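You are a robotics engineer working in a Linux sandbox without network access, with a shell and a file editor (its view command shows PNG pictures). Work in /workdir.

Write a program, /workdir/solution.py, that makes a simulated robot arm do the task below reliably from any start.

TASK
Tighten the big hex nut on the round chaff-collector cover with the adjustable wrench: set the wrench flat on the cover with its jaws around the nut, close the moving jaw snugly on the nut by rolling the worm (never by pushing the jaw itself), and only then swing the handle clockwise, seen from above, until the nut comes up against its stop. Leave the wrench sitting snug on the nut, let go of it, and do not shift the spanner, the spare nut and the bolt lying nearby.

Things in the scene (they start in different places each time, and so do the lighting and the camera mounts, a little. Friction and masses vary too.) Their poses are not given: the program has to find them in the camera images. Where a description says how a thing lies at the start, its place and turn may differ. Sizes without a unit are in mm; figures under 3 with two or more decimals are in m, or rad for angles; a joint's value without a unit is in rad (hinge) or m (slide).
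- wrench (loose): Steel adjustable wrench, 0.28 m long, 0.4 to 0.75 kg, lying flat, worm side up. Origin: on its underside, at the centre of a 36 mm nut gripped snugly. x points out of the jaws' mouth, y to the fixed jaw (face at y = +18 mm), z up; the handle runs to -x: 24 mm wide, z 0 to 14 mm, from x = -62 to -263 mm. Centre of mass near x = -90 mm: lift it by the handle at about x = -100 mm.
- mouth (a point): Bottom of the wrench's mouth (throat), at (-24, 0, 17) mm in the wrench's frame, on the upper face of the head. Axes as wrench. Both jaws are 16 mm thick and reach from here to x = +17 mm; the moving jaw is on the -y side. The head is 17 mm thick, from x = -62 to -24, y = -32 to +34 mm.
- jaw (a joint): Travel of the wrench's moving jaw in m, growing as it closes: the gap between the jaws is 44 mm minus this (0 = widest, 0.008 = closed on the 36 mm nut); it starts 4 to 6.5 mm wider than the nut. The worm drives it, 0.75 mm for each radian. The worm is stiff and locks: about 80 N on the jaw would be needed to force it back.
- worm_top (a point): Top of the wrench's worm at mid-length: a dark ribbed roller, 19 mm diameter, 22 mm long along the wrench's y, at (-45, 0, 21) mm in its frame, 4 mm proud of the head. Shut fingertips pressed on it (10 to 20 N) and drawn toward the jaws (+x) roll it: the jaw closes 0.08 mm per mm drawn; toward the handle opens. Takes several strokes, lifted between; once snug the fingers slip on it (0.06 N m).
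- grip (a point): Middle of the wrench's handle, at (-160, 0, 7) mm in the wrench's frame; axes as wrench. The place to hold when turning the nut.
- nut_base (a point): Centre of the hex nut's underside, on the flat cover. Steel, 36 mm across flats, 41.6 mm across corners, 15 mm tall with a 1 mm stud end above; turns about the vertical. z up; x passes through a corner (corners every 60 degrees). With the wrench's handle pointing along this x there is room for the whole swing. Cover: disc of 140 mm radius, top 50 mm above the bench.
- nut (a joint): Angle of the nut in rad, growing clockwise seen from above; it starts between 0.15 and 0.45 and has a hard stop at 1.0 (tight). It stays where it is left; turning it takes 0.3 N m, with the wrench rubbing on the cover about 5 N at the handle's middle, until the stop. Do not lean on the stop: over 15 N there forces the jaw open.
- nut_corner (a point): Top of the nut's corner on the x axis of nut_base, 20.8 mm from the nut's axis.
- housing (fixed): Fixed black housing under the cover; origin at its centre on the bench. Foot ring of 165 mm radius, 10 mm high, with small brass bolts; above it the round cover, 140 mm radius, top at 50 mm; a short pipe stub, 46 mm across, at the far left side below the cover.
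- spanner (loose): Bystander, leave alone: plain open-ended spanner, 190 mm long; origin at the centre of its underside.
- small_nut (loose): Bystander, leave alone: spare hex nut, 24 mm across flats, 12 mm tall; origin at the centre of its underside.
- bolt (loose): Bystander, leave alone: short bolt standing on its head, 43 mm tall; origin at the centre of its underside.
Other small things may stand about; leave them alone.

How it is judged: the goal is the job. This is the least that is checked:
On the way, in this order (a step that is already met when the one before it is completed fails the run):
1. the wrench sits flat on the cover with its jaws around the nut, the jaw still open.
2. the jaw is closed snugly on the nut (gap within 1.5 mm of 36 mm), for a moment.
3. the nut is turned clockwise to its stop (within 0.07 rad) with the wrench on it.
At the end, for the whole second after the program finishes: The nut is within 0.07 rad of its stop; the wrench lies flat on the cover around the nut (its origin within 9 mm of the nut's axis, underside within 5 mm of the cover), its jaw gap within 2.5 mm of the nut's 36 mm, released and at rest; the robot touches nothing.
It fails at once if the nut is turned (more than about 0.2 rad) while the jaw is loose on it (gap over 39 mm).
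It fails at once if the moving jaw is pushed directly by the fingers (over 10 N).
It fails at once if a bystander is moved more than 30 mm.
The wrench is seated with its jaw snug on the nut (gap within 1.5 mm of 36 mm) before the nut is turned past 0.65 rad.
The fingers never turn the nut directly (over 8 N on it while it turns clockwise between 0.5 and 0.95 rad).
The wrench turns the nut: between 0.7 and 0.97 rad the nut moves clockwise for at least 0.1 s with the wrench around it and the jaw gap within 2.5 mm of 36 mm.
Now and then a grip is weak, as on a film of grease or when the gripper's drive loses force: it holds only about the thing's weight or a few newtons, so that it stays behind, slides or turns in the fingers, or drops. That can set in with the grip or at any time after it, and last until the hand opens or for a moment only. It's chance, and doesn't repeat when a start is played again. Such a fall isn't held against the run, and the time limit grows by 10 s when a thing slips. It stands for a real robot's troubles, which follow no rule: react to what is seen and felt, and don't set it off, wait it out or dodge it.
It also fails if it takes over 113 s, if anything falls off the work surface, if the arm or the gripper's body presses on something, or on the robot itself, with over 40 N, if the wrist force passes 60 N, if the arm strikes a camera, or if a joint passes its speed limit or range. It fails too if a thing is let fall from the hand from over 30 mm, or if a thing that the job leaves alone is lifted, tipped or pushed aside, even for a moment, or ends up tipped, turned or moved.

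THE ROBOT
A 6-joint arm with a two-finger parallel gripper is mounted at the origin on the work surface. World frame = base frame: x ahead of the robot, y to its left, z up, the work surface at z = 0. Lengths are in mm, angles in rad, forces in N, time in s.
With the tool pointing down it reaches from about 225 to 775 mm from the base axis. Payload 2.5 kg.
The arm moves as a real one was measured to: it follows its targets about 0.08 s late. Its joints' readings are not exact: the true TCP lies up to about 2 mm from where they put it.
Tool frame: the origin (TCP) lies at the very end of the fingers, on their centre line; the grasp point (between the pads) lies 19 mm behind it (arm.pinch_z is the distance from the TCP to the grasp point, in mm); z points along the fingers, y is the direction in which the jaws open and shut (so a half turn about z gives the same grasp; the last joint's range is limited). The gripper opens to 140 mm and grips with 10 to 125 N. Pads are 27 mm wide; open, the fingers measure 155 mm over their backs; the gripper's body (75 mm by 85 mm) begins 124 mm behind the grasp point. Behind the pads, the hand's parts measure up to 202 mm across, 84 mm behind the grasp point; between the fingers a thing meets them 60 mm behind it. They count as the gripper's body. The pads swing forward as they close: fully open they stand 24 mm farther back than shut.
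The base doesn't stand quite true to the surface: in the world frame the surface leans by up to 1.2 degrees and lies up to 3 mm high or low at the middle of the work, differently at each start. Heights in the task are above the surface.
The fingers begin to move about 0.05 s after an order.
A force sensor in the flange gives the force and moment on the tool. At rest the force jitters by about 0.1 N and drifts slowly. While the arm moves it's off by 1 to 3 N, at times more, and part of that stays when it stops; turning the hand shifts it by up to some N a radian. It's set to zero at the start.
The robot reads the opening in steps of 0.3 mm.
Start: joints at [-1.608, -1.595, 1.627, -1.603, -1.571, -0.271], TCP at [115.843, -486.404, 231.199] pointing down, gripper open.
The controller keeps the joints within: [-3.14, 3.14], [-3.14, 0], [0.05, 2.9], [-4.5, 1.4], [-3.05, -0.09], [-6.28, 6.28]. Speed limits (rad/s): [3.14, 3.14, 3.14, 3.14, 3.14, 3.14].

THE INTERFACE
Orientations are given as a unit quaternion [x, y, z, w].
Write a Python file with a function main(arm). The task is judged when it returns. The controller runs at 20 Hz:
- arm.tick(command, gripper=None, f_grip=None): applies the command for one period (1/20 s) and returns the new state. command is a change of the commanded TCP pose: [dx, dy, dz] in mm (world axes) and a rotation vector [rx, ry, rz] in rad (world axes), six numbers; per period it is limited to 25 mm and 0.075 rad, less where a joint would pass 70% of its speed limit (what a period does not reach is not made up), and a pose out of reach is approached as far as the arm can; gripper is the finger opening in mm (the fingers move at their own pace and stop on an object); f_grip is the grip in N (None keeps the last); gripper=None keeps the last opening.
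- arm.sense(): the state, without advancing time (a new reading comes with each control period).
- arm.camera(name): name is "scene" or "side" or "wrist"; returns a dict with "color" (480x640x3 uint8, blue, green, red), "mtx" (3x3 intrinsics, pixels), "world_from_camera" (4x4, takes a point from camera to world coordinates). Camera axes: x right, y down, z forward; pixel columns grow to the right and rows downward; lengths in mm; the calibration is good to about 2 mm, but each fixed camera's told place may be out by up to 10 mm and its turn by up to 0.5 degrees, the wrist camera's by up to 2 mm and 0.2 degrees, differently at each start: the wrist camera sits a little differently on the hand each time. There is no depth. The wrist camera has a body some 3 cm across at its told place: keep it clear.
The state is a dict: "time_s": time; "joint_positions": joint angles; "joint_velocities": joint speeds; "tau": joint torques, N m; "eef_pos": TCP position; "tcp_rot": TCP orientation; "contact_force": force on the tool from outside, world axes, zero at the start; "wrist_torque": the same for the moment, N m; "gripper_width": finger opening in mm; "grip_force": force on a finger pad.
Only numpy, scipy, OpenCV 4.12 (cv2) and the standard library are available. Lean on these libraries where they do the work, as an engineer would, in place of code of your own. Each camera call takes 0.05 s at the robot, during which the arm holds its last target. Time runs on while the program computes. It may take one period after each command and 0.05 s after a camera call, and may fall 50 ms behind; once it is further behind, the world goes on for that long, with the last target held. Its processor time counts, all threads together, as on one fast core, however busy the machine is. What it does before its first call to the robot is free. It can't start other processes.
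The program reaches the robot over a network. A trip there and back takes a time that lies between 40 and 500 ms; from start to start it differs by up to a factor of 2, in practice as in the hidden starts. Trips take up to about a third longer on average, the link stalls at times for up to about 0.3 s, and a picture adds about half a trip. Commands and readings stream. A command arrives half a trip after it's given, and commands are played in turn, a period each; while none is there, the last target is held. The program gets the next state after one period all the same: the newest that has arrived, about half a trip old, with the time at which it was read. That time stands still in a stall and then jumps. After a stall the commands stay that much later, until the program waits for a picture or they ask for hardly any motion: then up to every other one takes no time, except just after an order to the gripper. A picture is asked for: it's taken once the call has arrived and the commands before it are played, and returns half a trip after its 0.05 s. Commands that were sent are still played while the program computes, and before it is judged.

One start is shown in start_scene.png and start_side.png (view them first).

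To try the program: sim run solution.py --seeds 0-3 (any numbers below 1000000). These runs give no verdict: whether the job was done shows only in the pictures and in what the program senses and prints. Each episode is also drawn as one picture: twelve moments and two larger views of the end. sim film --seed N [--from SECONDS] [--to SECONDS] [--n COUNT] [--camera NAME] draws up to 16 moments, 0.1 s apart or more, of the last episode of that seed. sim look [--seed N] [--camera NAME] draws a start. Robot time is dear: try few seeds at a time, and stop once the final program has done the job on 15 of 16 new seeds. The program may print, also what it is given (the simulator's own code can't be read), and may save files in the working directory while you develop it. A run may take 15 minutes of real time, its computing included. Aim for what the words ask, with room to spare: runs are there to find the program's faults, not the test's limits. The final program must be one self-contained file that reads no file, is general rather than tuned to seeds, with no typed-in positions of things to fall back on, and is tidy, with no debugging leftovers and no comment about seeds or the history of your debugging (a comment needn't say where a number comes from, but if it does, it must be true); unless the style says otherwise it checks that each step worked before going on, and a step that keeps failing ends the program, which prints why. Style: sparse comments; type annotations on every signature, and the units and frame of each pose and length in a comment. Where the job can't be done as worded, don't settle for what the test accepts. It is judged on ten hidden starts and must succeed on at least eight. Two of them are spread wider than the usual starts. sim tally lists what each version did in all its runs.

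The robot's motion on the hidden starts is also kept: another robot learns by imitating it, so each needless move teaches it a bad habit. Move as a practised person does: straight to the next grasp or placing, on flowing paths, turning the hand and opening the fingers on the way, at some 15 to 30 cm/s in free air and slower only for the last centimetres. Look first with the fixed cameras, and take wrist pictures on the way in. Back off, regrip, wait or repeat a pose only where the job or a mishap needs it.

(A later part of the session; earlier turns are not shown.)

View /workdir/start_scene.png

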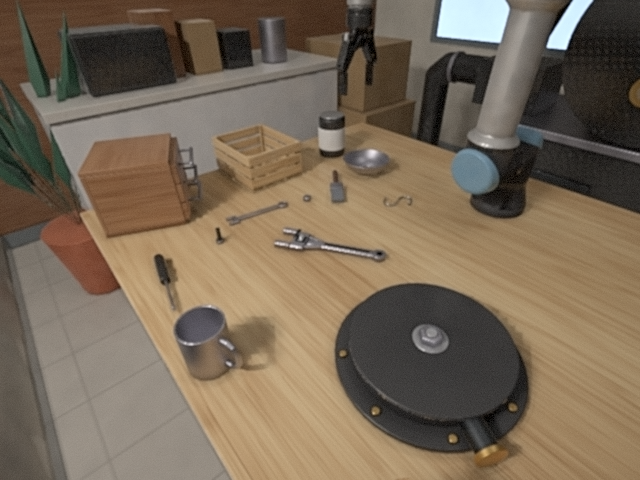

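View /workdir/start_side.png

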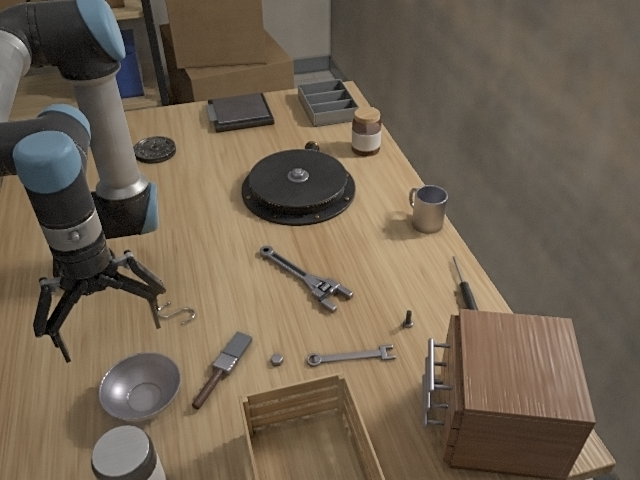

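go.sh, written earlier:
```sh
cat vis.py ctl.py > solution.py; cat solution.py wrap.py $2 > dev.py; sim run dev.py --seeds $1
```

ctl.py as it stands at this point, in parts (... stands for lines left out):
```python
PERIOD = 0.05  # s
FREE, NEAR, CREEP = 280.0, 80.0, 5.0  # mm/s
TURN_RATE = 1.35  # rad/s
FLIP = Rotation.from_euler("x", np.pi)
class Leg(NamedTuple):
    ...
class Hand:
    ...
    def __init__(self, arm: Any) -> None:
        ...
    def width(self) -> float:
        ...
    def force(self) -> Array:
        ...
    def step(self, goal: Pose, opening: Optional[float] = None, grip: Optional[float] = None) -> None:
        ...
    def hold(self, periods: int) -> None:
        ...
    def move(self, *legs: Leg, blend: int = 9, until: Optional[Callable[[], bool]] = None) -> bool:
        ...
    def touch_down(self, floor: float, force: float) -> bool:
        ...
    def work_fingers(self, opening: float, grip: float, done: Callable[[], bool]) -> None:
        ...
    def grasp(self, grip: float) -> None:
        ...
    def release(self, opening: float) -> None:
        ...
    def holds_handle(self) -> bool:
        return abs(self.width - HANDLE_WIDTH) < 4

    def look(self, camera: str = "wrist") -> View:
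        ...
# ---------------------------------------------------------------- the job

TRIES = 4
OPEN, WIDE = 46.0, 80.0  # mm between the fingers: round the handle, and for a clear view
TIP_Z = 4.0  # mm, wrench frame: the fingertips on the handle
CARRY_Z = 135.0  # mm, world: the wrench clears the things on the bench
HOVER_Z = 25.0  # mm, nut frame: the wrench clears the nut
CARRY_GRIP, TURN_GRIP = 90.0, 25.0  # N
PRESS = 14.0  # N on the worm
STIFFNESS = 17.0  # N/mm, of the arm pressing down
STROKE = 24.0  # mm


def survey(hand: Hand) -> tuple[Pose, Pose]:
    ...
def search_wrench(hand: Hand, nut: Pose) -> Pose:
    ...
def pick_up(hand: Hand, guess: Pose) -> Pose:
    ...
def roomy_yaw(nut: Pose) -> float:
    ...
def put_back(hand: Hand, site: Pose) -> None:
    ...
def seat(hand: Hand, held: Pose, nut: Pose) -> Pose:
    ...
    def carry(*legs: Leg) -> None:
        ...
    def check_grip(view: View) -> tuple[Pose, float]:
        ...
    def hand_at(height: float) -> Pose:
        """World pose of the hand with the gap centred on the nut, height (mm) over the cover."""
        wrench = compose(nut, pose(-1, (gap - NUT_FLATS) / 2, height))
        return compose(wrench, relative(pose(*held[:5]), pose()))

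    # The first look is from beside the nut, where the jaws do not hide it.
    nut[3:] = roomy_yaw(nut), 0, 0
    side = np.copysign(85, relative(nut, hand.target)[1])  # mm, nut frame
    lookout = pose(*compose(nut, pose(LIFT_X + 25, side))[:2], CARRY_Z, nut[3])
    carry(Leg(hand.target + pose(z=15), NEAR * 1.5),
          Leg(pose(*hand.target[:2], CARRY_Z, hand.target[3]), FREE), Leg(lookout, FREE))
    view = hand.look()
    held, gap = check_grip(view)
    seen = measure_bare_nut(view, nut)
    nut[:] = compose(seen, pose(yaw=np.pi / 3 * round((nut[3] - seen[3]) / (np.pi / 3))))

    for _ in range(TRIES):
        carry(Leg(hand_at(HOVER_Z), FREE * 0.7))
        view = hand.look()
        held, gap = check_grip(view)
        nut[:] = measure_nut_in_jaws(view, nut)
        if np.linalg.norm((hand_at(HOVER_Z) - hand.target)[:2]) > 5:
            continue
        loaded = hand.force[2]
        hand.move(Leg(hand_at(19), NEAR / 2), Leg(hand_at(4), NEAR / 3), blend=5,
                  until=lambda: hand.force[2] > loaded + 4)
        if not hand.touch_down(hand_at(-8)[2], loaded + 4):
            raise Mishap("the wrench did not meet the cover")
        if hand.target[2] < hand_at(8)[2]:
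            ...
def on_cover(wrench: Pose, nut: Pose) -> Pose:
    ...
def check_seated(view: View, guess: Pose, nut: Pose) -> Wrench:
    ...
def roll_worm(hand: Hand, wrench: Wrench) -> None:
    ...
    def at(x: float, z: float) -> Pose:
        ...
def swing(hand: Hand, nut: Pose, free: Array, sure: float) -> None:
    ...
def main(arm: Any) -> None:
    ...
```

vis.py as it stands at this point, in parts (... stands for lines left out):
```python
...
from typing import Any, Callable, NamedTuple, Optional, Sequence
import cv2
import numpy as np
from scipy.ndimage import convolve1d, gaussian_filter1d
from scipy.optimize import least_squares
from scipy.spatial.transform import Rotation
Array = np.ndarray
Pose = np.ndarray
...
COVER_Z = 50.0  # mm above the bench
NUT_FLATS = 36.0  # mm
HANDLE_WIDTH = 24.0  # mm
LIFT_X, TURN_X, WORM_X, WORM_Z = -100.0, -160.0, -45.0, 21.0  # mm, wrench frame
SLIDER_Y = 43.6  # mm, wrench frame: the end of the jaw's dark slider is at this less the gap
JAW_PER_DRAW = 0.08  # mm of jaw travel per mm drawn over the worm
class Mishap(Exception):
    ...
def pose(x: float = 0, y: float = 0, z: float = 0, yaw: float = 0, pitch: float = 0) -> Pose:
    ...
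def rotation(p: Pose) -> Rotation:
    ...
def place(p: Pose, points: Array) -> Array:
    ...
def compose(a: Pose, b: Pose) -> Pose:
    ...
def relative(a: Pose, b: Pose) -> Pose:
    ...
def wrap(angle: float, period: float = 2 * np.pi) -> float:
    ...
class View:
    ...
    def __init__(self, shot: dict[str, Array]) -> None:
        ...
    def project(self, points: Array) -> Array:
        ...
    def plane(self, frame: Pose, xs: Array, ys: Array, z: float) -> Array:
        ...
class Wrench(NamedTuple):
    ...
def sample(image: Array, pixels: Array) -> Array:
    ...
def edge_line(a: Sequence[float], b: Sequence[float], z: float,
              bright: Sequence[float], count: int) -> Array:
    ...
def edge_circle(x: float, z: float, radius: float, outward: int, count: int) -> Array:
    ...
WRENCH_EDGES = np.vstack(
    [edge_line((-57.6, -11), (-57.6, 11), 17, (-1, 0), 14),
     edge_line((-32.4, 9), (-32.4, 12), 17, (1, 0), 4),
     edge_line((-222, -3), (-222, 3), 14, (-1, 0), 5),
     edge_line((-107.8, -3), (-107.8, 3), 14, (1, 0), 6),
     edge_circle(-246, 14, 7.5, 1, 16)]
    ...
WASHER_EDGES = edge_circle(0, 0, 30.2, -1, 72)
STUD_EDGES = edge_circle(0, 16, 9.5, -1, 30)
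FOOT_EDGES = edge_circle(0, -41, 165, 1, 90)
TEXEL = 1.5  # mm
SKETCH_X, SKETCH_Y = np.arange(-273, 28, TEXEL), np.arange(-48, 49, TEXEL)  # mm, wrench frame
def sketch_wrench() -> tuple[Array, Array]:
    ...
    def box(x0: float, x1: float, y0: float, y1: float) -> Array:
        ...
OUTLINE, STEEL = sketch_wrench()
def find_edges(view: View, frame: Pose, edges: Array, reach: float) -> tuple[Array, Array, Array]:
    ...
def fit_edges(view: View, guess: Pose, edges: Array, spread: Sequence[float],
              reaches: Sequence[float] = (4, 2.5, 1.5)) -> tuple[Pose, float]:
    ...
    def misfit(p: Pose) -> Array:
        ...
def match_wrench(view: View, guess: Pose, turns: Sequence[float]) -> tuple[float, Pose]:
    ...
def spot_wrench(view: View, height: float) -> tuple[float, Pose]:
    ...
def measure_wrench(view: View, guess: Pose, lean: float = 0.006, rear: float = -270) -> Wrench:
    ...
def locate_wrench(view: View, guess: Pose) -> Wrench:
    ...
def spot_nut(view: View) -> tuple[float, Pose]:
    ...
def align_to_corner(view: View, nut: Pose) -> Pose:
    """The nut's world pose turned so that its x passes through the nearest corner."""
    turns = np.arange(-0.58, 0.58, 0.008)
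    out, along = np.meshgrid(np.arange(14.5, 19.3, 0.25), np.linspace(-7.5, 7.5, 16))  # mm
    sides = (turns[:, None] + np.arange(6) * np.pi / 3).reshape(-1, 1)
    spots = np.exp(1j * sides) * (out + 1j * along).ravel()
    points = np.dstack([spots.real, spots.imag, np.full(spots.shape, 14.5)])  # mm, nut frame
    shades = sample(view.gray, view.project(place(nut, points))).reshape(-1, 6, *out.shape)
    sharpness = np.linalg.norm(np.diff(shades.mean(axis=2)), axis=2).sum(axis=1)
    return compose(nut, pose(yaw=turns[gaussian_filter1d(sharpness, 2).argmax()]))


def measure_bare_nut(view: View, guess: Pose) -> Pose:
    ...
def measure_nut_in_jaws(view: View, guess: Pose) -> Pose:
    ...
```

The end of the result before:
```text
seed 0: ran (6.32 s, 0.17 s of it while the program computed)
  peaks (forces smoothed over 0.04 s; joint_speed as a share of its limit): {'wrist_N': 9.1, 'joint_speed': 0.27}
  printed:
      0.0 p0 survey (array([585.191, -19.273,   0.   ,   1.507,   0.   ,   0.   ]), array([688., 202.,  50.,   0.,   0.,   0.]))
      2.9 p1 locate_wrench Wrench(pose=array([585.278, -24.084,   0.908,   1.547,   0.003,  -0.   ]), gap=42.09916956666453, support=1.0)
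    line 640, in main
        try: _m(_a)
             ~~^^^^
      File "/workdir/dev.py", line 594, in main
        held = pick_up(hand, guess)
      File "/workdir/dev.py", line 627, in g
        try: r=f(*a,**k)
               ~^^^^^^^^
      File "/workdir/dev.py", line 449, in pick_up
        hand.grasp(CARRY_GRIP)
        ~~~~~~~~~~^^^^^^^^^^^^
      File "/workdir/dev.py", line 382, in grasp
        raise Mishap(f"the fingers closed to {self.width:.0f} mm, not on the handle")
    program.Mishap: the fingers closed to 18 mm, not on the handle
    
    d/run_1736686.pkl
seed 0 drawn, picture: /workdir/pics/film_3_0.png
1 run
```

```bash
cd /workdir; cat > lg.py <<'E'
import pickle,sys,glob,os,numpy as np
from scipy.spatial.transform import Rotation as R
np.set_printoptions(precision=2,suppress=True,linewidth=200,floatmode='fixed')
f=sorted(glob.glob('d/run_*'),key=os.path.getmtime)[int(sys.argv[1])] if len(sys.argv[1])<4 else 'd/run_%s.pkl'%sys.argv[1]
L=pickle.load(open(f,'rb'));a,b,k=float(sys.argv[2]),float(sys.argv[3]),int(sys.argv[4])
P=np.array([115.84,-486.4,231.19])
for i,(c,g,s,n) in enumerate(L['t']):
    P+=c[:3]
    if a<=s['time_s']<=b and i%k==0:
        r=(R.from_quat(s['tcp_rot'])*R.from_euler('x',np.pi))
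        print('%.2f'%s['time_s'],n[:5],P,'%.2f'%s['eef_pos'][2],'y%.3f'%r.as_euler('ZYX')[0],r.inv().apply(s['contact_force']),r.inv().apply(s['wrist_torque']),'%.1f %.0f'%(s['gripper_width'],s['grip_force']))
E
python3 lg.py -1 5 7 1
```

View /workdir/pics/film_3_0.png

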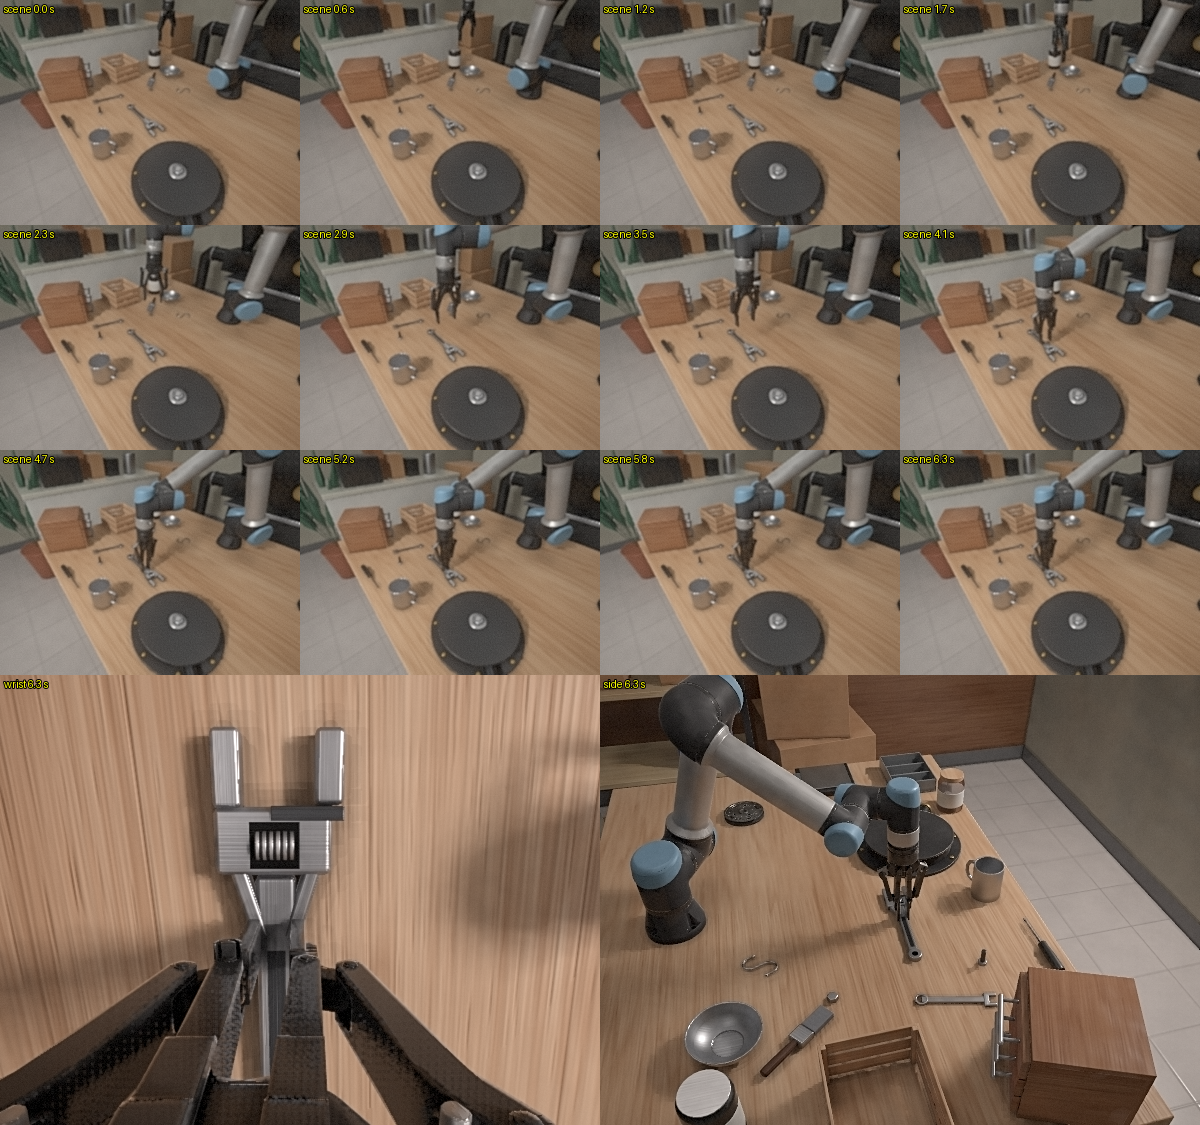

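```bash
cd /workdir; python3 lg.py -1 4.3 7 1; sed -i 's/return abs(self.width - HANDLE_WIDTH) < 4/return HANDLE_WIDTH - 12 < self.width < HANDLE_WIDTH + 3  # the fingers flex under load/; s/CARRY_GRIP, TURN_GRIP = 90.0/CARRY_GRIP, TURN_GRIP = 70.0/' ctl.py; bash go.sh 0;python3 lg.py -1 4.6 70 2
```

```text
4.32 pick_ [ 582.88 -124.05    5.58] 14.19 y1.547 [-10.83   3.51  -0.22] [0.12 0.37 0.11] 46.0 0
4.37 pick_ [ 582.88 -124.05    5.27] 11.29 y1.547 [-11.02   4.03  -0.60] [0.12 0.39 0.12] 46.0 0
4.42 pick_ [ 582.88 -124.05    5.21] 8.89 y1.547 [-10.70   3.87  -0.21] [0.12 0.37 0.11] 46.0 0
4.47 pick_ [ 582.88 -124.05    5.21] 7.08 y1.547 [-10.81   3.36  -0.42] [0.12 0.39 0.11] 46.0 0
4.52 pick_ [ 582.88 -124.05    5.21] 6.01 y1.547 [-11.14   3.46  -0.06] [0.12 0.39 0.11] 46.0 0
4.57 pick_ [ 582.88 -124.05    5.21] 5.44 y1.547 [-11.12   3.25   0.13] [0.12 0.38 0.11] 46.0 0
4.62 pick_ [ 582.88 -124.05    5.21] 5.22 y1.547 [-11.29   3.63   0.23] [0.13 0.37 0.11] 46.0 0
4.67 pick_ [ 582.88 -124.05    5.21] 5.20 y1.547 [-11.33   3.56   0.14] [0.12 0.38 0.12] 38.1 0
4.72 pick_ [ 582.88 -124.05    5.21] 5.20 y1.547 [-11.02   3.56   0.41] [0.13 0.38 0.12] 25.8 0
4.77 pick_ [ 582.88 -124.05    5.21] 5.80 y1.547 [-11.22   4.12   4.03] [0.28 0.36 0.08] 18.3 90
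4.82 pick_ [ 582.88 -124.05    5.21] 5.77 y1.547 [-10.67   3.82   6.65] [0.38 0.21 0.06] 18.3 90
4.87 pick_ [ 582.88 -124.05    5.21] 5.81 y1.547 [-10.75   3.85   6.73] [0.37 0.22 0.08] 18.3 90
seed 0: ran (12.54 s, 0.13 s of it while the program computed)
  peaks (forces smoothed over 0.04 s; joint_speed as a share of its limit): {'wrist_N': 8.35, 'joint_speed': 0.48}
  printed:
      0.0 p0 survey (array([585.191, -19.273,   0.   ,   1.507,   0.   ,   0.   ]), array([688., 202.,  50.,   0.,   0.,   0.]))
      2.9 p1 locate_wrench Wrench(pose=array([585.267, -24.087,   1.044,   1.547,   0.003,  -0.   ]), gap=42.09739841237422, support=1.0)
      4.8 p1 pick_up [99.989  0.    -4.26   0.     0.003  0.   ]
      6.6 p2 measure_wrench Wrench(pose=array([758.129, 148.494, 132.096,   0.639,  -0.022,   0.002]), gap=41.781671707123074, support=0.9333333333333333)
      6.6 p2 measure_bare_nut [686.968 198.161  55.216   0.264   0.      0.015]
      8.0 p3 measure_wrench Wrench(pose=array([686.305, 199.948,  81.007,   0.261,  -0.001,   0.018]), gap=41.87867718920152, support=0.9333333333333333)
      8.0 p3 measure_nut_in_jaws [688.802 200.258  55.216   0.264   0.      0.015]
      9.4 p4 measure_wrench Wrench(pose=array([686.883, 202.719,  79.605,   0.263,   0.001,   0.018]), gap=41.9305820277857, support=0.95)
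      9.4 p4 measure_nut_in_jaws [688.812 200.15   55.216   0.264   0.      0.015]
     10.6 p4 seat rel [-1.     2.965  6.5    0.     0.     0.003] w 19.6
     10.9 p5 measure_wrench Wrench(pose=array([686.813, 203.338,  64.644,   0.265,  -0.063,   0.015]), gap=41.68874865219854, support=0.9848484848484849)
    Traceback (most recent call last):
      File "/workdir/dev.py", line 640, in main
        try: _m(_a)
             ~~^^^^
      File "/workdir/dev.py", line 597, in main
        wrench = check_seated(hand.look(), guess, nut)
      File "/workdir/dev.py", line 627, in g
        try: r=f(*a,**k)
               ~^^^^^^^^
      File "/workdir/dev.py", line 533, in check_seated
        raise Mishap("the wrench does not lie flat round the nut")
    program.Mishap: the wrench does not lie flat round the nut
    
    d/run_1850357.pkl
seed 0 drawn, picture: /workdir/pics/film_4_0.png
1 run
4.67 pick_ [ 582.87 -124.06    5.31] 5.80 y1.547 [-10.68   2.45   4.29] [-0.01  0.21  0.07] 19.6 71
4.78 pick_ [ 582.87 -124.06    5.31] 5.78 y1.547 [-10.88   3.14   4.95] [0.07 0.29 0.08] 19.6 71
4.88 seat [ 582.87 -124.06    5.84] 5.79 y1.547 [-10.82   3.05   4.88] [0.07 0.29 0.07] 19.6 71
4.97 seat [ 582.87 -124.06    9.09] 5.80 y1.547 [-10.90   2.91   4.35] [0.02 0.31 0.07] 19.6 71
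5.08 seat [ 582.87 -124.06   18.37] 5.88 y1.547 [-11.64   2.49  -3.34] [-0.12  0.48  0.12] 19.6 70
5.17 seat [ 582.87 -124.06   35.58] 7.54 y1.547 [-11.79   3.95  -8.31] [0.15 0.36 0.11] 19.6 70
5.28 seat [ 582.87 -124.06   58.69] 14.94 y1.547 [-11.55   3.47  -9.22] [0.12 0.37 0.11] 19.6 70
5.38 seat [ 582.87 -124.06   84.03] 30.00 y1.547 [-10.59   3.56  -8.65] [0.12 0.37 0.11] 19.6 70
5.47 seat [ 583.47 -122.71  108.15] 51.78 y1.547 [-11.05   3.63  -7.76] [0.12 0.37 0.12] 19.6 70
5.57 seat [ 586.94 -114.95  125.75] 74.66 y1.547 [-11.87   4.06  -6.54] [0.14 0.39 0.11] 19.6 70
5.67 seat [594.68 -97.64 133.64] 99.53 y1.543 [-11.84   2.92  -5.39] [0.23 0.57 0.12] 19.6 70
5.78 seat [605.28 -73.91 135.00] 121.08 y1.515 [-14.30   4.13  -4.80] [0.32 0.86 0.14] 19.6 70
5.88 seat [616.49 -48.84 135.00] 131.60 y1.451 [-14.09   3.15  -4.57] [0.23 0.78 0.14] 19.6 70
5.97 seat [627.69 -23.77 135.00] 134.36 y1.357 [-12.46   1.93  -5.45] [0.13 0.49 0.11] 19.6 70
6.08 seat [638.90   1.31 135.00] 134.42 y1.252 [-10.51   2.32  -6.48] [0.08 0.38 0.11] 19.6 70
6.17 seat [650.10  26.38 135.00] 134.34 y1.145 [-12.06   1.82  -5.27] [0.06 0.39 0.11] 19.6 70
6.28 seat [661.20  51.21 135.00] 134.32 y1.038 [-11.83   1.53  -6.61] [0.03 0.36 0.10] 19.6 70
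6.38 seat [670.68  72.44 135.00] 134.29 y0.931 [-10.79  -0.60  -7.19] [0.01 0.37 0.10] 19.6 70
6.47 seat [676.29  84.97 135.00] 134.28 y0.825 [-10.44   0.11  -6.54] [0.04 0.23 0.08] 19.6 70
6.58 seat [678.01  88.82 135.00] 134.25 y0.730 [-9.34 -0.07 -6.77] [ 0.15 -0.03  0.06] 19.6 70
6.97 seat [677.99  89.18 134.94] 134.12 y0.636 [-10.31  -1.27  -6.96] [-0.03  0.34  0.09] 19.6 70
7.07 seat [676.04  91.05 133.85] 134.19 y0.636 [-10.13  -1.30  -6.93] [-0.03  0.34  0.08] 19.6 70
7.17 seat [669.69  97.14 130.30] 134.12 y0.635 [-9.83 -1.51 -6.50] [-0.12  0.33  0.08] 19.6 70
7.27 seat [658.95 107.45 124.30] 133.29 y0.629 [-9.52 -2.31 -6.52] [-0.30  0.27  0.10] 19.6 70
7.37 seat [646.37 119.52 117.28] 130.49 y0.606 [-8.79 -3.33 -5.92] [-0.37  0.26  0.10] 19.6 70
7.47 seat [633.67 131.70 110.20] 125.10 y0.566 [-8.96 -2.06 -6.44] [-0.24  0.25  0.08] 19.6 70
7.56 seat [620.98 143.88 103.11] 118.91 y0.519 [-8.41 -2.10 -6.80] [-0.09  0.27  0.08] 19.6 70
7.67 seat [608.40 155.95  96.09] 111.28 y0.461 [-9.24 -1.79 -7.60] [-0.08  0.25  0.07] 19.6 70
7.77 seat [597.65 166.25  90.09] 104.17 y0.408 [-8.62 -2.04 -6.65] [-0.11  0.22  0.07] 19.6 70
7.86 seat [591.31 172.35  86.55] 97.71 y0.359 [-7.59 -2.76 -5.78] [-0.08  0.24  0.07] 19.6 70
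7.97 seat [589.36 174.22  85.46] 90.85 y0.308 [-8.51 -1.82 -6.92] [0.09 0.30 0.06] 19.6 70
8.35 seat [589.25 174.38  85.25] 84.73 y0.260 [-8.01 -3.31 -6.17] [-0.16  0.18  0.07] 19.6 70
8.45 seat [589.48 174.98  83.60] 84.71 y0.260 [-7.80 -3.09 -6.24] [-0.15  0.17  0.06] 19.6 70
8.55 seat [589.90 176.09  80.47] 84.59 y0.260 [-8.08 -3.19 -6.31] [-0.17  0.20  0.07] 19.6 70
8.65 seat [590.12 176.70  77.57] 83.46 y0.261 [-8.17 -3.83 -6.30] [-0.18  0.20  0.06] 19.6 70
8.75 seat [590.13 176.79  75.04] 80.67 y0.262 [-7.32 -2.77 -6.51] [-0.12  0.16  0.06] 19.6 70
8.85 seat [590.12 176.83  72.54] 77.61 y0.262 [-7.94 -2.43 -6.81] [-0.10  0.15  0.07] 19.6 70
8.95 seat [590.11 176.86  70.04] 74.96 y0.263 [-9.02 -3.02 -5.76] [-0.17  0.16  0.06] 19.6 70
9.05 seat [590.10 176.88  68.94] 72.82 y0.262 [-9.52 -3.10 -1.33] [-0.24 -0.01  0.06] 19.6 70
9.14 seat [590.11 176.85  71.24] 70.98 y0.262 [-9.48 -2.57  2.69] [-0.30 -0.15  0.04] 19.6 70
9.25 seat [590.14 176.76  76.79] 69.48 y0.262 [-7.90 -3.09  3.19] [-0.48 -0.89  0.04] 19.6 71
9.35 seat [590.16 176.68  82.33] 70.94 y0.262 [-6.23 -3.27 -0.90] [-0.41 -0.87  0.05] 19.6 70
9.45 seat [590.17 176.65  84.63] 74.92 y0.262 [-8.00 -2.75 -7.32] [-0.14  0.30  0.07] 19.6 70
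9.88 seat [590.18 176.64  84.63] 84.13 y0.263 [-7.91 -3.27 -7.27] [-0.16  0.19  0.06] 19.6 70
9.98 seat [590.27 176.54  82.83] 84.09 y0.262 [-7.86 -3.11 -7.11] [-0.16  0.17  0.06] 19.6 70
10.08 seat [590.42 176.39  79.61] 84.00 y0.263 [-7.76 -2.86 -6.77] [-0.15  0.19  0.06] 19.6 70
10.18 seat [590.45 176.38  76.88] 82.73 y0.263 [-7.66 -2.72 -6.51] [-0.14  0.17  0.07] 19.6 70
10.28 seat [590.44 176.42  74.38] 79.82 y0.263 [-7.85 -3.15 -6.75] [-0.18  0.17  0.07] 19.6 70
10.38 seat [590.42 176.46  71.88] 76.85 y0.263 [-8.05 -2.72 -6.65] [-0.14  0.18  0.07] 19.6 70
10.48 seat [590.41 176.49  69.38] 74.37 y0.263 [-7.82 -2.62 -5.40] [-0.16  0.24  0.06] 19.6 70
10.58 seat [590.40 176.53  66.89] 72.15 y0.263 [-8.80 -2.66 -1.39] [-0.21 -0.00  0.06] 19.6 70
10.68  [590.40 176.53  66.89] 70.11 y0.263 [-9.10 -2.72  2.70] [-0.27 -0.14  0.05] 19.6 70
10.78  [590.40 176.53  66.89] 68.06 y0.263 [-8.56 -3.18  3.23] [-0.37 -0.63  0.08] 19.6 70
10.88  [590.40 176.53  66.89] 66.91 y0.263 [-8.17 -2.52  0.69] [-0.13  0.23  0.06] 39.8 0
```

```bash
cd /workdir; cat > pv.py <<'E'
import pickle,sys,glob,os,numpy as np,cv2
f=sorted(glob.glob('d/run_*'),key=os.path.getmtime)[int(sys.argv[1])] if len(sys.argv[1])<4 else 'd/run_%s.pkl'%sys.argv[1]
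L=pickle.load(open(f,'rb'));im=[]
for a in sys.argv[2:]:
    c=L['pics'][int(a.rstrip('z'))][2]['color']
    im.append(cv2.resize(c[:240,140:460],None,fx=2,fy=2,interpolation=2) if a[-1]=='z' else c)
while len(im)%2: im.append(im[0]*0)
cv2.imwrite('m1.png',np.vstack([np.hstack(im[i:i+2]) for i in range(0,len(im),2)]))
E
python3 pv.py -1 2 3z 4z 5z
```

View /workdir/m1.png

View /workdir/pics/film_4_0.png

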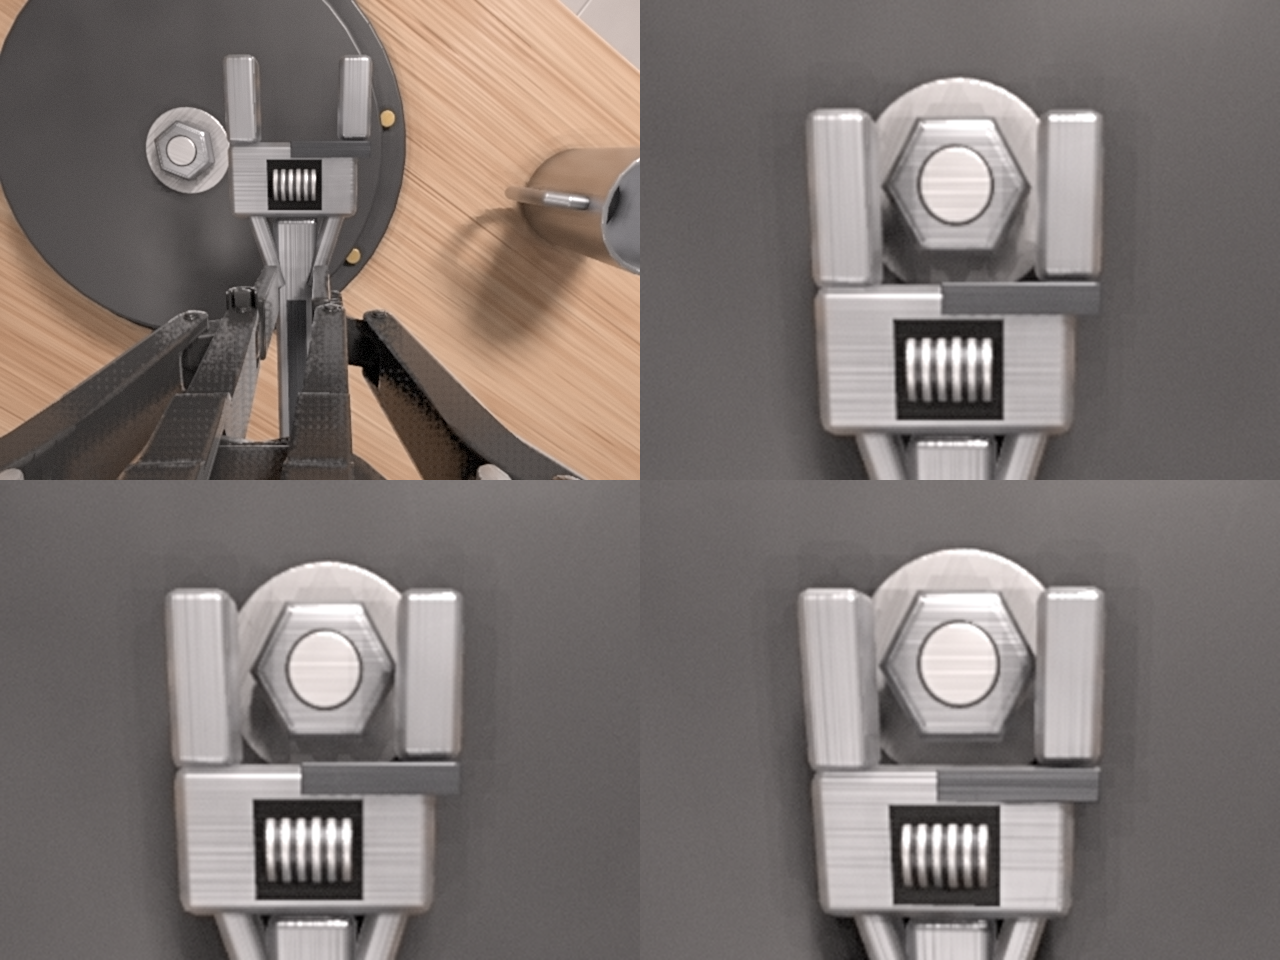

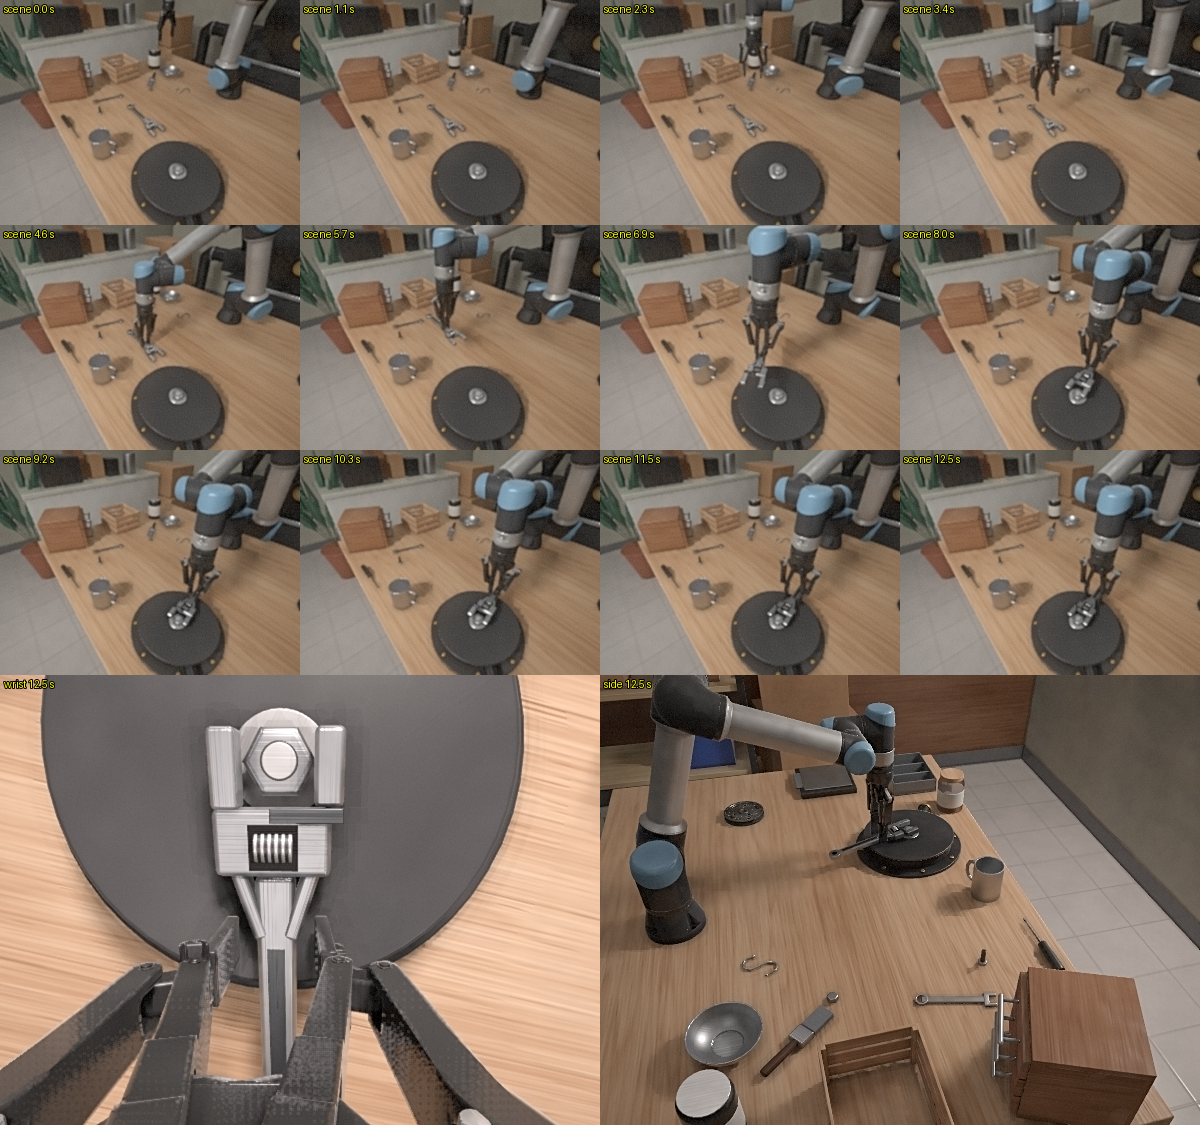

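```bash
cd /workdir; sed -i 's|turns\[:, None\] + np.arange(6) \* np.pi / 3|turns[:, None] + np.arange(0.5, 6) * np.pi / 3|' vis.py; sed -i 's/copysign(85/copysign(100/; s/if hand.target\[2\] < hand_at(8)\[2\]/if hand.state["eef_pos"][2] < hand_at(6)[2]/' ctl.py; bash go.sh 0;python3 lg.py -1 8.8 70 2 | cut -c1-11,36-
```

```text
seed 0: ran (21.9 s, 0.14 s of it while the program computed)
  peaks (forces smoothed over 0.04 s; joint_speed as a share of its limit): {'wrist_N': 21.18, 'joint_speed': 0.48}
  printed:
      0.0 p0 survey (array([585.191, -19.273,   0.   ,   1.507,   0.   ,   0.   ]), array([688., 202.,  50.,   0.,   0.,   0.]))
      2.9 p1 locate_wrench Wrench(pose=array([585.281, -24.072,   1.034,   1.547,   0.002,  -0.   ]), gap=42.0201986518957, support=1.0)
      4.8 p1 pick_up [99.99   0.    -4.248  0.     0.002  0.   ]
      6.7 p2 measure_wrench Wrench(pose=array([766.996, 136.486, 132.051,   0.639,  -0.022,   0.002]), gap=41.830010568201246, support=0.9166666666666666)
      6.7 p2 measure_bare_nut [686.726 198.009  55.141   0.784  -0.004   0.014]
      7.9 p3 measure_wrench Wrench(pose=array([685.348, 199.114,  81.312,   0.777,  -0.011,   0.017]), gap=41.67683011557741, support=0.9333333333333333)
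      7.9 p3 measure_nut_in_jaws [688.095 199.143  55.141   0.784  -0.004   0.014]
     10.2 p3 seat rel [-1.02   2.771 -0.749  0.     0.     0.003] w 19.6
     10.5 p4 measure_wrench Wrench(pose=array([685.1  , 200.816,  54.692,   0.787,  -0.006,   0.014]), gap=41.72984593780238, support=0.9848484848484849)
     10.5 p4 check_seated rel [-0.943  3.292  0.004]
     18.4 p4 roll_worm None
     19.2 p5 measure_wrench Wrench(pose=array([689.649, 202.179,  54.383,   0.773,  -0.004,   0.014]), gap=37.447539929858905, support=1.0)
     19.2 p5 check_seated rel [ 3.239  1.043 -0.011]
    d/run_1863170.pkl
seed 0 drawn, picture: /workdir/pics/film_5_0.png
1 run
8.85 seat [.59 y0.786 [-9.97 -0.46 -6.78] [-0.07  0.24  0.09] 19.6 70
8.95 seat [.11 y0.786 [-10.86  -0.46  -6.60] [-0.07  0.25  0.08] 19.6 70
9.05 seat [.62 y0.786 [-10.78  -0.80  -6.63] [-0.08  0.25  0.09] 19.6 70
9.14 seat [.32 y0.786 [-9.88 -0.82 -6.24] [-0.07  0.25  0.10] 19.6 70
9.25 seat [.69 y0.786 [-10.10  -0.78  -6.35] [-0.08  0.24  0.09] 19.6 70
9.35 seat [.06 y0.786 [-9.68 -1.09 -6.81] [-0.08  0.23  0.09] 19.6 70
9.45 seat [.59 y0.786 [-9.88 -0.81 -6.50] [-0.07  0.24  0.10] 19.6 70
9.55 seat [.13 y0.786 [-9.90 -0.94 -6.59] [-0.08  0.24  0.09] 19.6 70
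9.65 seat [.74 y0.786 [-10.30  -1.05  -6.38] [-0.08  0.26  0.09] 19.6 70
9.75 seat [.36 y0.786 [-10.40  -1.08  -6.55] [-0.10  0.24  0.10] 19.6 70
9.85 seat [.89 y0.786 [-10.07  -1.08  -5.80] [-0.07  0.24  0.10] 19.6 70
9.95 seat [.43 y0.786 [-10.38  -0.92  -5.02] [-0.03  0.19  0.11] 19.6 70
10.05 seat 0.01 y0.786 [-10.66  -0.67  -4.58] [-0.01  0.15  0.12] 19.6 70
10.15 seat 9.65 y0.786 [-10.47  -0.49  -2.96] [-0.01  0.13  0.12] 19.6 70
10.25  [614 y0.786 [-11.05  -0.21  -1.23] [-0.04  0.13  0.11] 19.6 70
10.35  [614 y0.786 [-11.33  -0.38   0.11] [-0.02  0.14  0.11] 19.6 70
10.45  [614 y0.786 [-9.98 -0.63  0.00] [-0.05  0.27  0.08] 27.4 0
10.89 roll_58.74 y0.786 [-10.28  -0.73   0.51] [-0.06  0.31  0.09] 46.0 0
10.99 roll_58.69 y0.786 [-10.17  -0.49   0.19] [-0.06  0.31  0.09] 46.0 0
11.09 roll_58.82 y0.786 [-10.17  -0.75  -0.06] [-0.06  0.29  0.10] 46.0 0
11.19 roll_61.17 y0.787 [-10.13  -0.12  -1.51] [-0.06  0.29  0.09] 46.0 0
11.29 roll_68.61 y0.787 [-11.21  -0.58  -0.93] [-0.05  0.38  0.10] 46.0 0
11.39 roll_78.05 y0.787 [-11.43  -0.77   0.26] [-0.06  0.48  0.09] 46.0 0
11.49 roll_83.32 y0.787 [-11.25  -0.33  -0.81] [-0.05  0.48  0.09] 25.8 0
11.59 roll_84.55 y0.787 [-10.63  -0.21   0.44] [-0.06  0.37  0.10] 1.6 0
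11.69 roll_84.55 y0.788 [-10.63  -1.12   0.85] [-0.06  0.28  0.09] 0.0 0
11.79 roll_83.47 y0.788 [-9.84 -0.84 -0.06] [-0.05  0.25  0.09] 0.0 0
11.89 roll_81.35 y0.788 [-10.14  -1.50  -0.36] [-0.06  0.31  0.09] 0.0 0
11.99 roll_80.11 y0.788 [-10.12  -0.95  -0.01] [-0.06  0.37  0.10] 0.0 0
12.09 roll_79.89 y0.788 [-10.11  -1.06   0.13] [-0.06  0.36  0.09] 0.0 0
12.19 roll_79.94 y0.787 [-10.30  -0.97   0.06] [-0.06  0.36  0.09] 0.0 0
12.29 roll_79.58 y0.787 [-10.37  -0.63   0.10] [-0.06  0.37  0.10] 0.0 0
12.39 roll_79.07 y0.787 [-10.29  -0.56   0.26] [-0.05  0.38  0.10] 0.0 0
12.49 roll_78.55 y0.787 [-10.02  -0.60   0.46] [-0.06  0.36  0.09] 0.0 0
12.59 roll_78.08 y0.787 [-10.05  -0.50   0.21] [-0.05  0.36  0.08] 0.0 0
12.69 roll_77.58 y0.787 [-10.23  -0.70   0.26] [-0.05  0.36  0.10] 0.0 0
12.79 roll_77.08 y0.787 [-9.77 -0.59  0.25] [-0.06  0.35  0.09] 0.0 0
12.89 roll_76.58 y0.787 [-10.19  -0.82   0.37] [-0.05  0.35  0.09] 0.0 0
12.99 roll_76.07 y0.787 [-10.26  -1.10   0.58] [-0.07  0.36  0.10] 0.0 0
13.09 roll_75.56 y0.787 [-9.93 -0.84  0.43] [-0.06  0.35  0.09] 0.0 0
13.19 roll_75.25 y0.787 [-11.24   0.06   4.56] [0.26 0.75 0.11] -0.0 2
13.29 roll_75.08 y0.788 [-12.11   0.42   7.75] [0.36 0.86 0.11] -0.0 4
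13.39 roll_74.94 y0.787 [-12.50   0.65  11.01] [0.48 0.99 0.12] -0.0 5
13.49 roll_74.98 y0.787 [-12.69   1.11  10.76] [0.48 0.98 0.11] -0.0 5
13.59 roll_74.94 y0.787 [-12.60   1.01  10.61] [0.48 0.97 0.12] -0.0 5
13.69 roll_74.90 y0.787 [-13.64   0.93  12.08] [0.43 1.30 0.10] -0.0 6
13.79 roll_74.91 y0.787 [-13.82  -0.54  11.16] [0.01 1.22 0.11] 0.0 5
13.89 roll_74.89 y0.787 [-18.26   0.25  13.78] [0.19 2.89 0.10] 0.0 7
13.99 roll_74.97 y0.787 [-17.55   0.52  14.13] [0.21 2.54 0.11] 0.0 7
14.09 roll_75.02 y0.787 [-17.59   0.24  13.66] [0.13 2.59 0.10] 0.0 7
14.19 roll_75.07 y0.787 [-17.56  -0.51  13.51] [0.05 2.64 0.09] 0.0 7
14.29 roll_75.07 y0.787 [-17.20  -0.44  13.40] [-0.02  2.66  0.10] 0.0 7
14.39 roll_75.09 y0.787 [-17.01  -1.10  13.25] [-0.13  2.63  0.10] 0.0 7
14.49 roll_75.43 y0.787 [-14.06  -2.97   3.79] [-0.71  1.54  0.10] 0.0 2
14.59 roll_76.97 y0.787 [-9.07 -0.66 -0.67] [-0.05  0.23  0.09] 0.0 0
14.69 roll_78.47 y0.788 [-9.93 -0.73  0.13] [-0.06  0.36  0.09] 0.0 0
14.79 roll_77.89 y0.787 [-10.86  -0.95   0.44] [-0.07  0.49  0.08] 0.0 0
14.89 roll_75.88 y0.787 [-10.30  -1.03   0.24] [-0.08  0.36  0.08] 0.0 0
14.99 roll_74.20 y0.787 [-9.90 -0.62  2.53] [-0.02  0.31  0.09] -0.0 1
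15.08 roll_74.07 y0.787 [-11.62   0.50   4.29] [0.22 0.79 0.10] -0.0 2
15.19 roll_73.93 y0.787 [-22.28   1.78  10.42] [0.81 4.41 0.13] -0.0 7
15.29 roll_74.67 y0.787 [-20.15   3.61  16.87] [1.38 3.54 0.15] -0.0 9
15.39 roll_74.98 y0.787 [-17.72   1.40  14.07] [0.78 2.58 0.13] -0.0 7
15.49 roll_74.98 y0.787 [-17.86   1.13  14.16] [0.52 2.62 0.12] -0.0 7
15.59 roll_75.01 y0.787 [-17.69  -0.26  13.88] [0.25 2.68 0.10] -0.0 7
15.69 roll_75.05 y0.787 [-17.26  -0.87  13.29] [0.00 2.71 0.09] -0.0 7
15.79 roll_75.08 y0.787 [-16.60  -1.33  12.99] [-0.25  2.72  0.08] -0.0 7
15.89 roll_75.44 y0.787 [-13.72  -2.83   3.57] [-0.75  1.46  0.09] 0.0 2
15.98 roll_76.83 y0.787 [-8.86 -0.53 -0.35] [-0.04  0.20  0.10] 0.0 0
16.09 roll_78.49 y0.788 [-9.39 -0.68  0.40] [-0.04  0.36  0.10] 0.0 0
16.19 roll_77.84 y0.787 [-10.50  -1.37   0.01] [-0.07  0.49  0.08] 0.0 0
16.29 roll_75.91 y0.787 [-10.27  -0.94   0.30] [-0.05  0.38  0.08] 0.0 0
16.38 roll_74.25 y0.787 [-10.35  -0.51   1.83] [-0.06  0.29  0.09] -0.0 1
16.49 roll_74.06 y0.787 [-12.17   0.20   4.08] [0.23 0.91 0.09] -0.0 2
16.59 roll_74.00 y0.787 [-17.75   1.12   6.42] [0.56 2.80 0.11] -0.0 5
16.69 roll_74.09 y0.787 [-23.11   3.41  13.44] [1.07 4.53 0.14] -0.0 9
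16.79 roll_74.90 y0.787 [-18.52   1.72  14.36] [0.81 2.93 0.12] -0.0 7
16.89 roll_75.00 y0.787 [-17.33  -0.53  13.84] [0.25 2.62 0.09] -0.0 7
16.99 roll_75.03 y0.787 [-17.83  -1.16  13.53] [-0.08  2.70  0.09] -0.0 7
17.09 roll_75.07 y0.787 [-17.61  -1.76  13.85] [-0.38  2.75  0.07] -0.0 7
17.19 roll_75.08 y0.787 [-17.75  -2.69  12.78] [-0.69  2.80  0.08] -0.0 6
17.29 roll_75.09 y0.787 [-17.66  -3.68  11.54] [-0.98  2.78  0.09] 0.0 6
17.39 roll_75.74 y0.787 [-9.97 -1.19 -0.61] [-0.04  0.28  0.09] 0.0 0
17.49 roll_77.72 y0.788 [-9.09 -1.03 -0.58] [-0.08  0.23  0.09] 0.0 0
17.59 roll_78.44 y0.788 [-10.25  -0.04  -0.49] [-0.04  0.44  0.09] 0.0 0
17.69 roll_77.27 y0.787 [-10.65  -0.18   0.10] [-0.04  0.45  0.08] 0.0 0
17.78 roll_75.35 y0.787 [-10.07  -0.38   0.23] [-0.04  0.36  0.09] 0.0 0
17.89 roll_74.03 y0.787 [-10.59   0.23   3.77] [0.13 0.57 0.10] -0.0 2
17.99 roll_73.92 y0.787 [-21.09   1.51   8.08] [0.63 4.05 0.11] -0.0 6
18.09 roll_74.39 y0.787 [-23.60   3.22  17.77] [1.23 4.54 0.14] -0.0 10
18.19 roll_74.97 y0.787 [-20.34   1.19  14.68] [0.61 3.31 0.12] -0.0 8
18.29 roll_75.00 y0.787 [-20.47   0.29  15.38] [0.43 3.68 0.10] -0.0 8
18.39 roll_74.97 y0.787 [-21.89   0.17  16.15] [0.30 4.12 0.09] -0.0 8
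18.48  [658 y0.787 [-23.06  -0.25  16.00] [0.21 4.53 0.10] -0.0 8
18.59  [658 y0.787 [-23.99  -0.01  17.00] [0.08 4.98 0.10] -0.0 8
18.69  [653 y0.787 [-19.95  -1.56   9.87] [-0.41  3.54  0.09] -0.0 5
18.79  [639 y0.787 [-9.70 -0.84 -0.61] [-0.06  0.29  0.10] 0.0 0
18.89  [620 y0.788 [-7.94 -1.29 -0.21] [-0.09  0.12  0.09] 0.0 0
18.99  [602 y0.788 [-8.90 -1.31 -0.57] [-0.08  0.15  0.08] 16.0 0
19.09  [588 y0.788 [-10.35  -0.90  -0.93] [-0.07  0.30  0.08] 41.1 0
19.19  [5831 y0.788 [-10.87   0.29   0.49] [-0.05  0.43  0.09] 46.0 0
19.58  [5836 y0.787 [-9.26 -0.86 -0.01] [-0.05  0.33  0.08] 46.0 0
19.69  [5828 y0.787 [-9.34 -0.90  0.17] [-0.06  0.33  0.08] 46.0 0
19.79  [5817 y0.787 [-9.40 -0.55  0.41] [-0.05  0.33  0.08] 46.0 0
19.89  [5791 y0.787 [-9.84 -0.59  0.72] [-0.05  0.32  0.08] 46.0 0
19.99  [5772 y0.785 [-9.45 -1.08  1.28] [-0.06  0.31  0.09] 46.0 0
20.09  [575 y0.781 [-9.83 -1.36  0.34] [-0.04  0.34  0.08] 46.0 0
20.19  [575 y0.777 [-10.26  -0.90   0.73] [-0.07  0.38  0.10] 46.0 0
20.29  [575 y0.774 [-10.23  -0.76   0.31] [-0.06  0.38  0.09] 46.0 0
20.39  [575 y0.773 [-9.91 -0.81  0.27] [-0.05  0.36  0.09] 46.0 0
```

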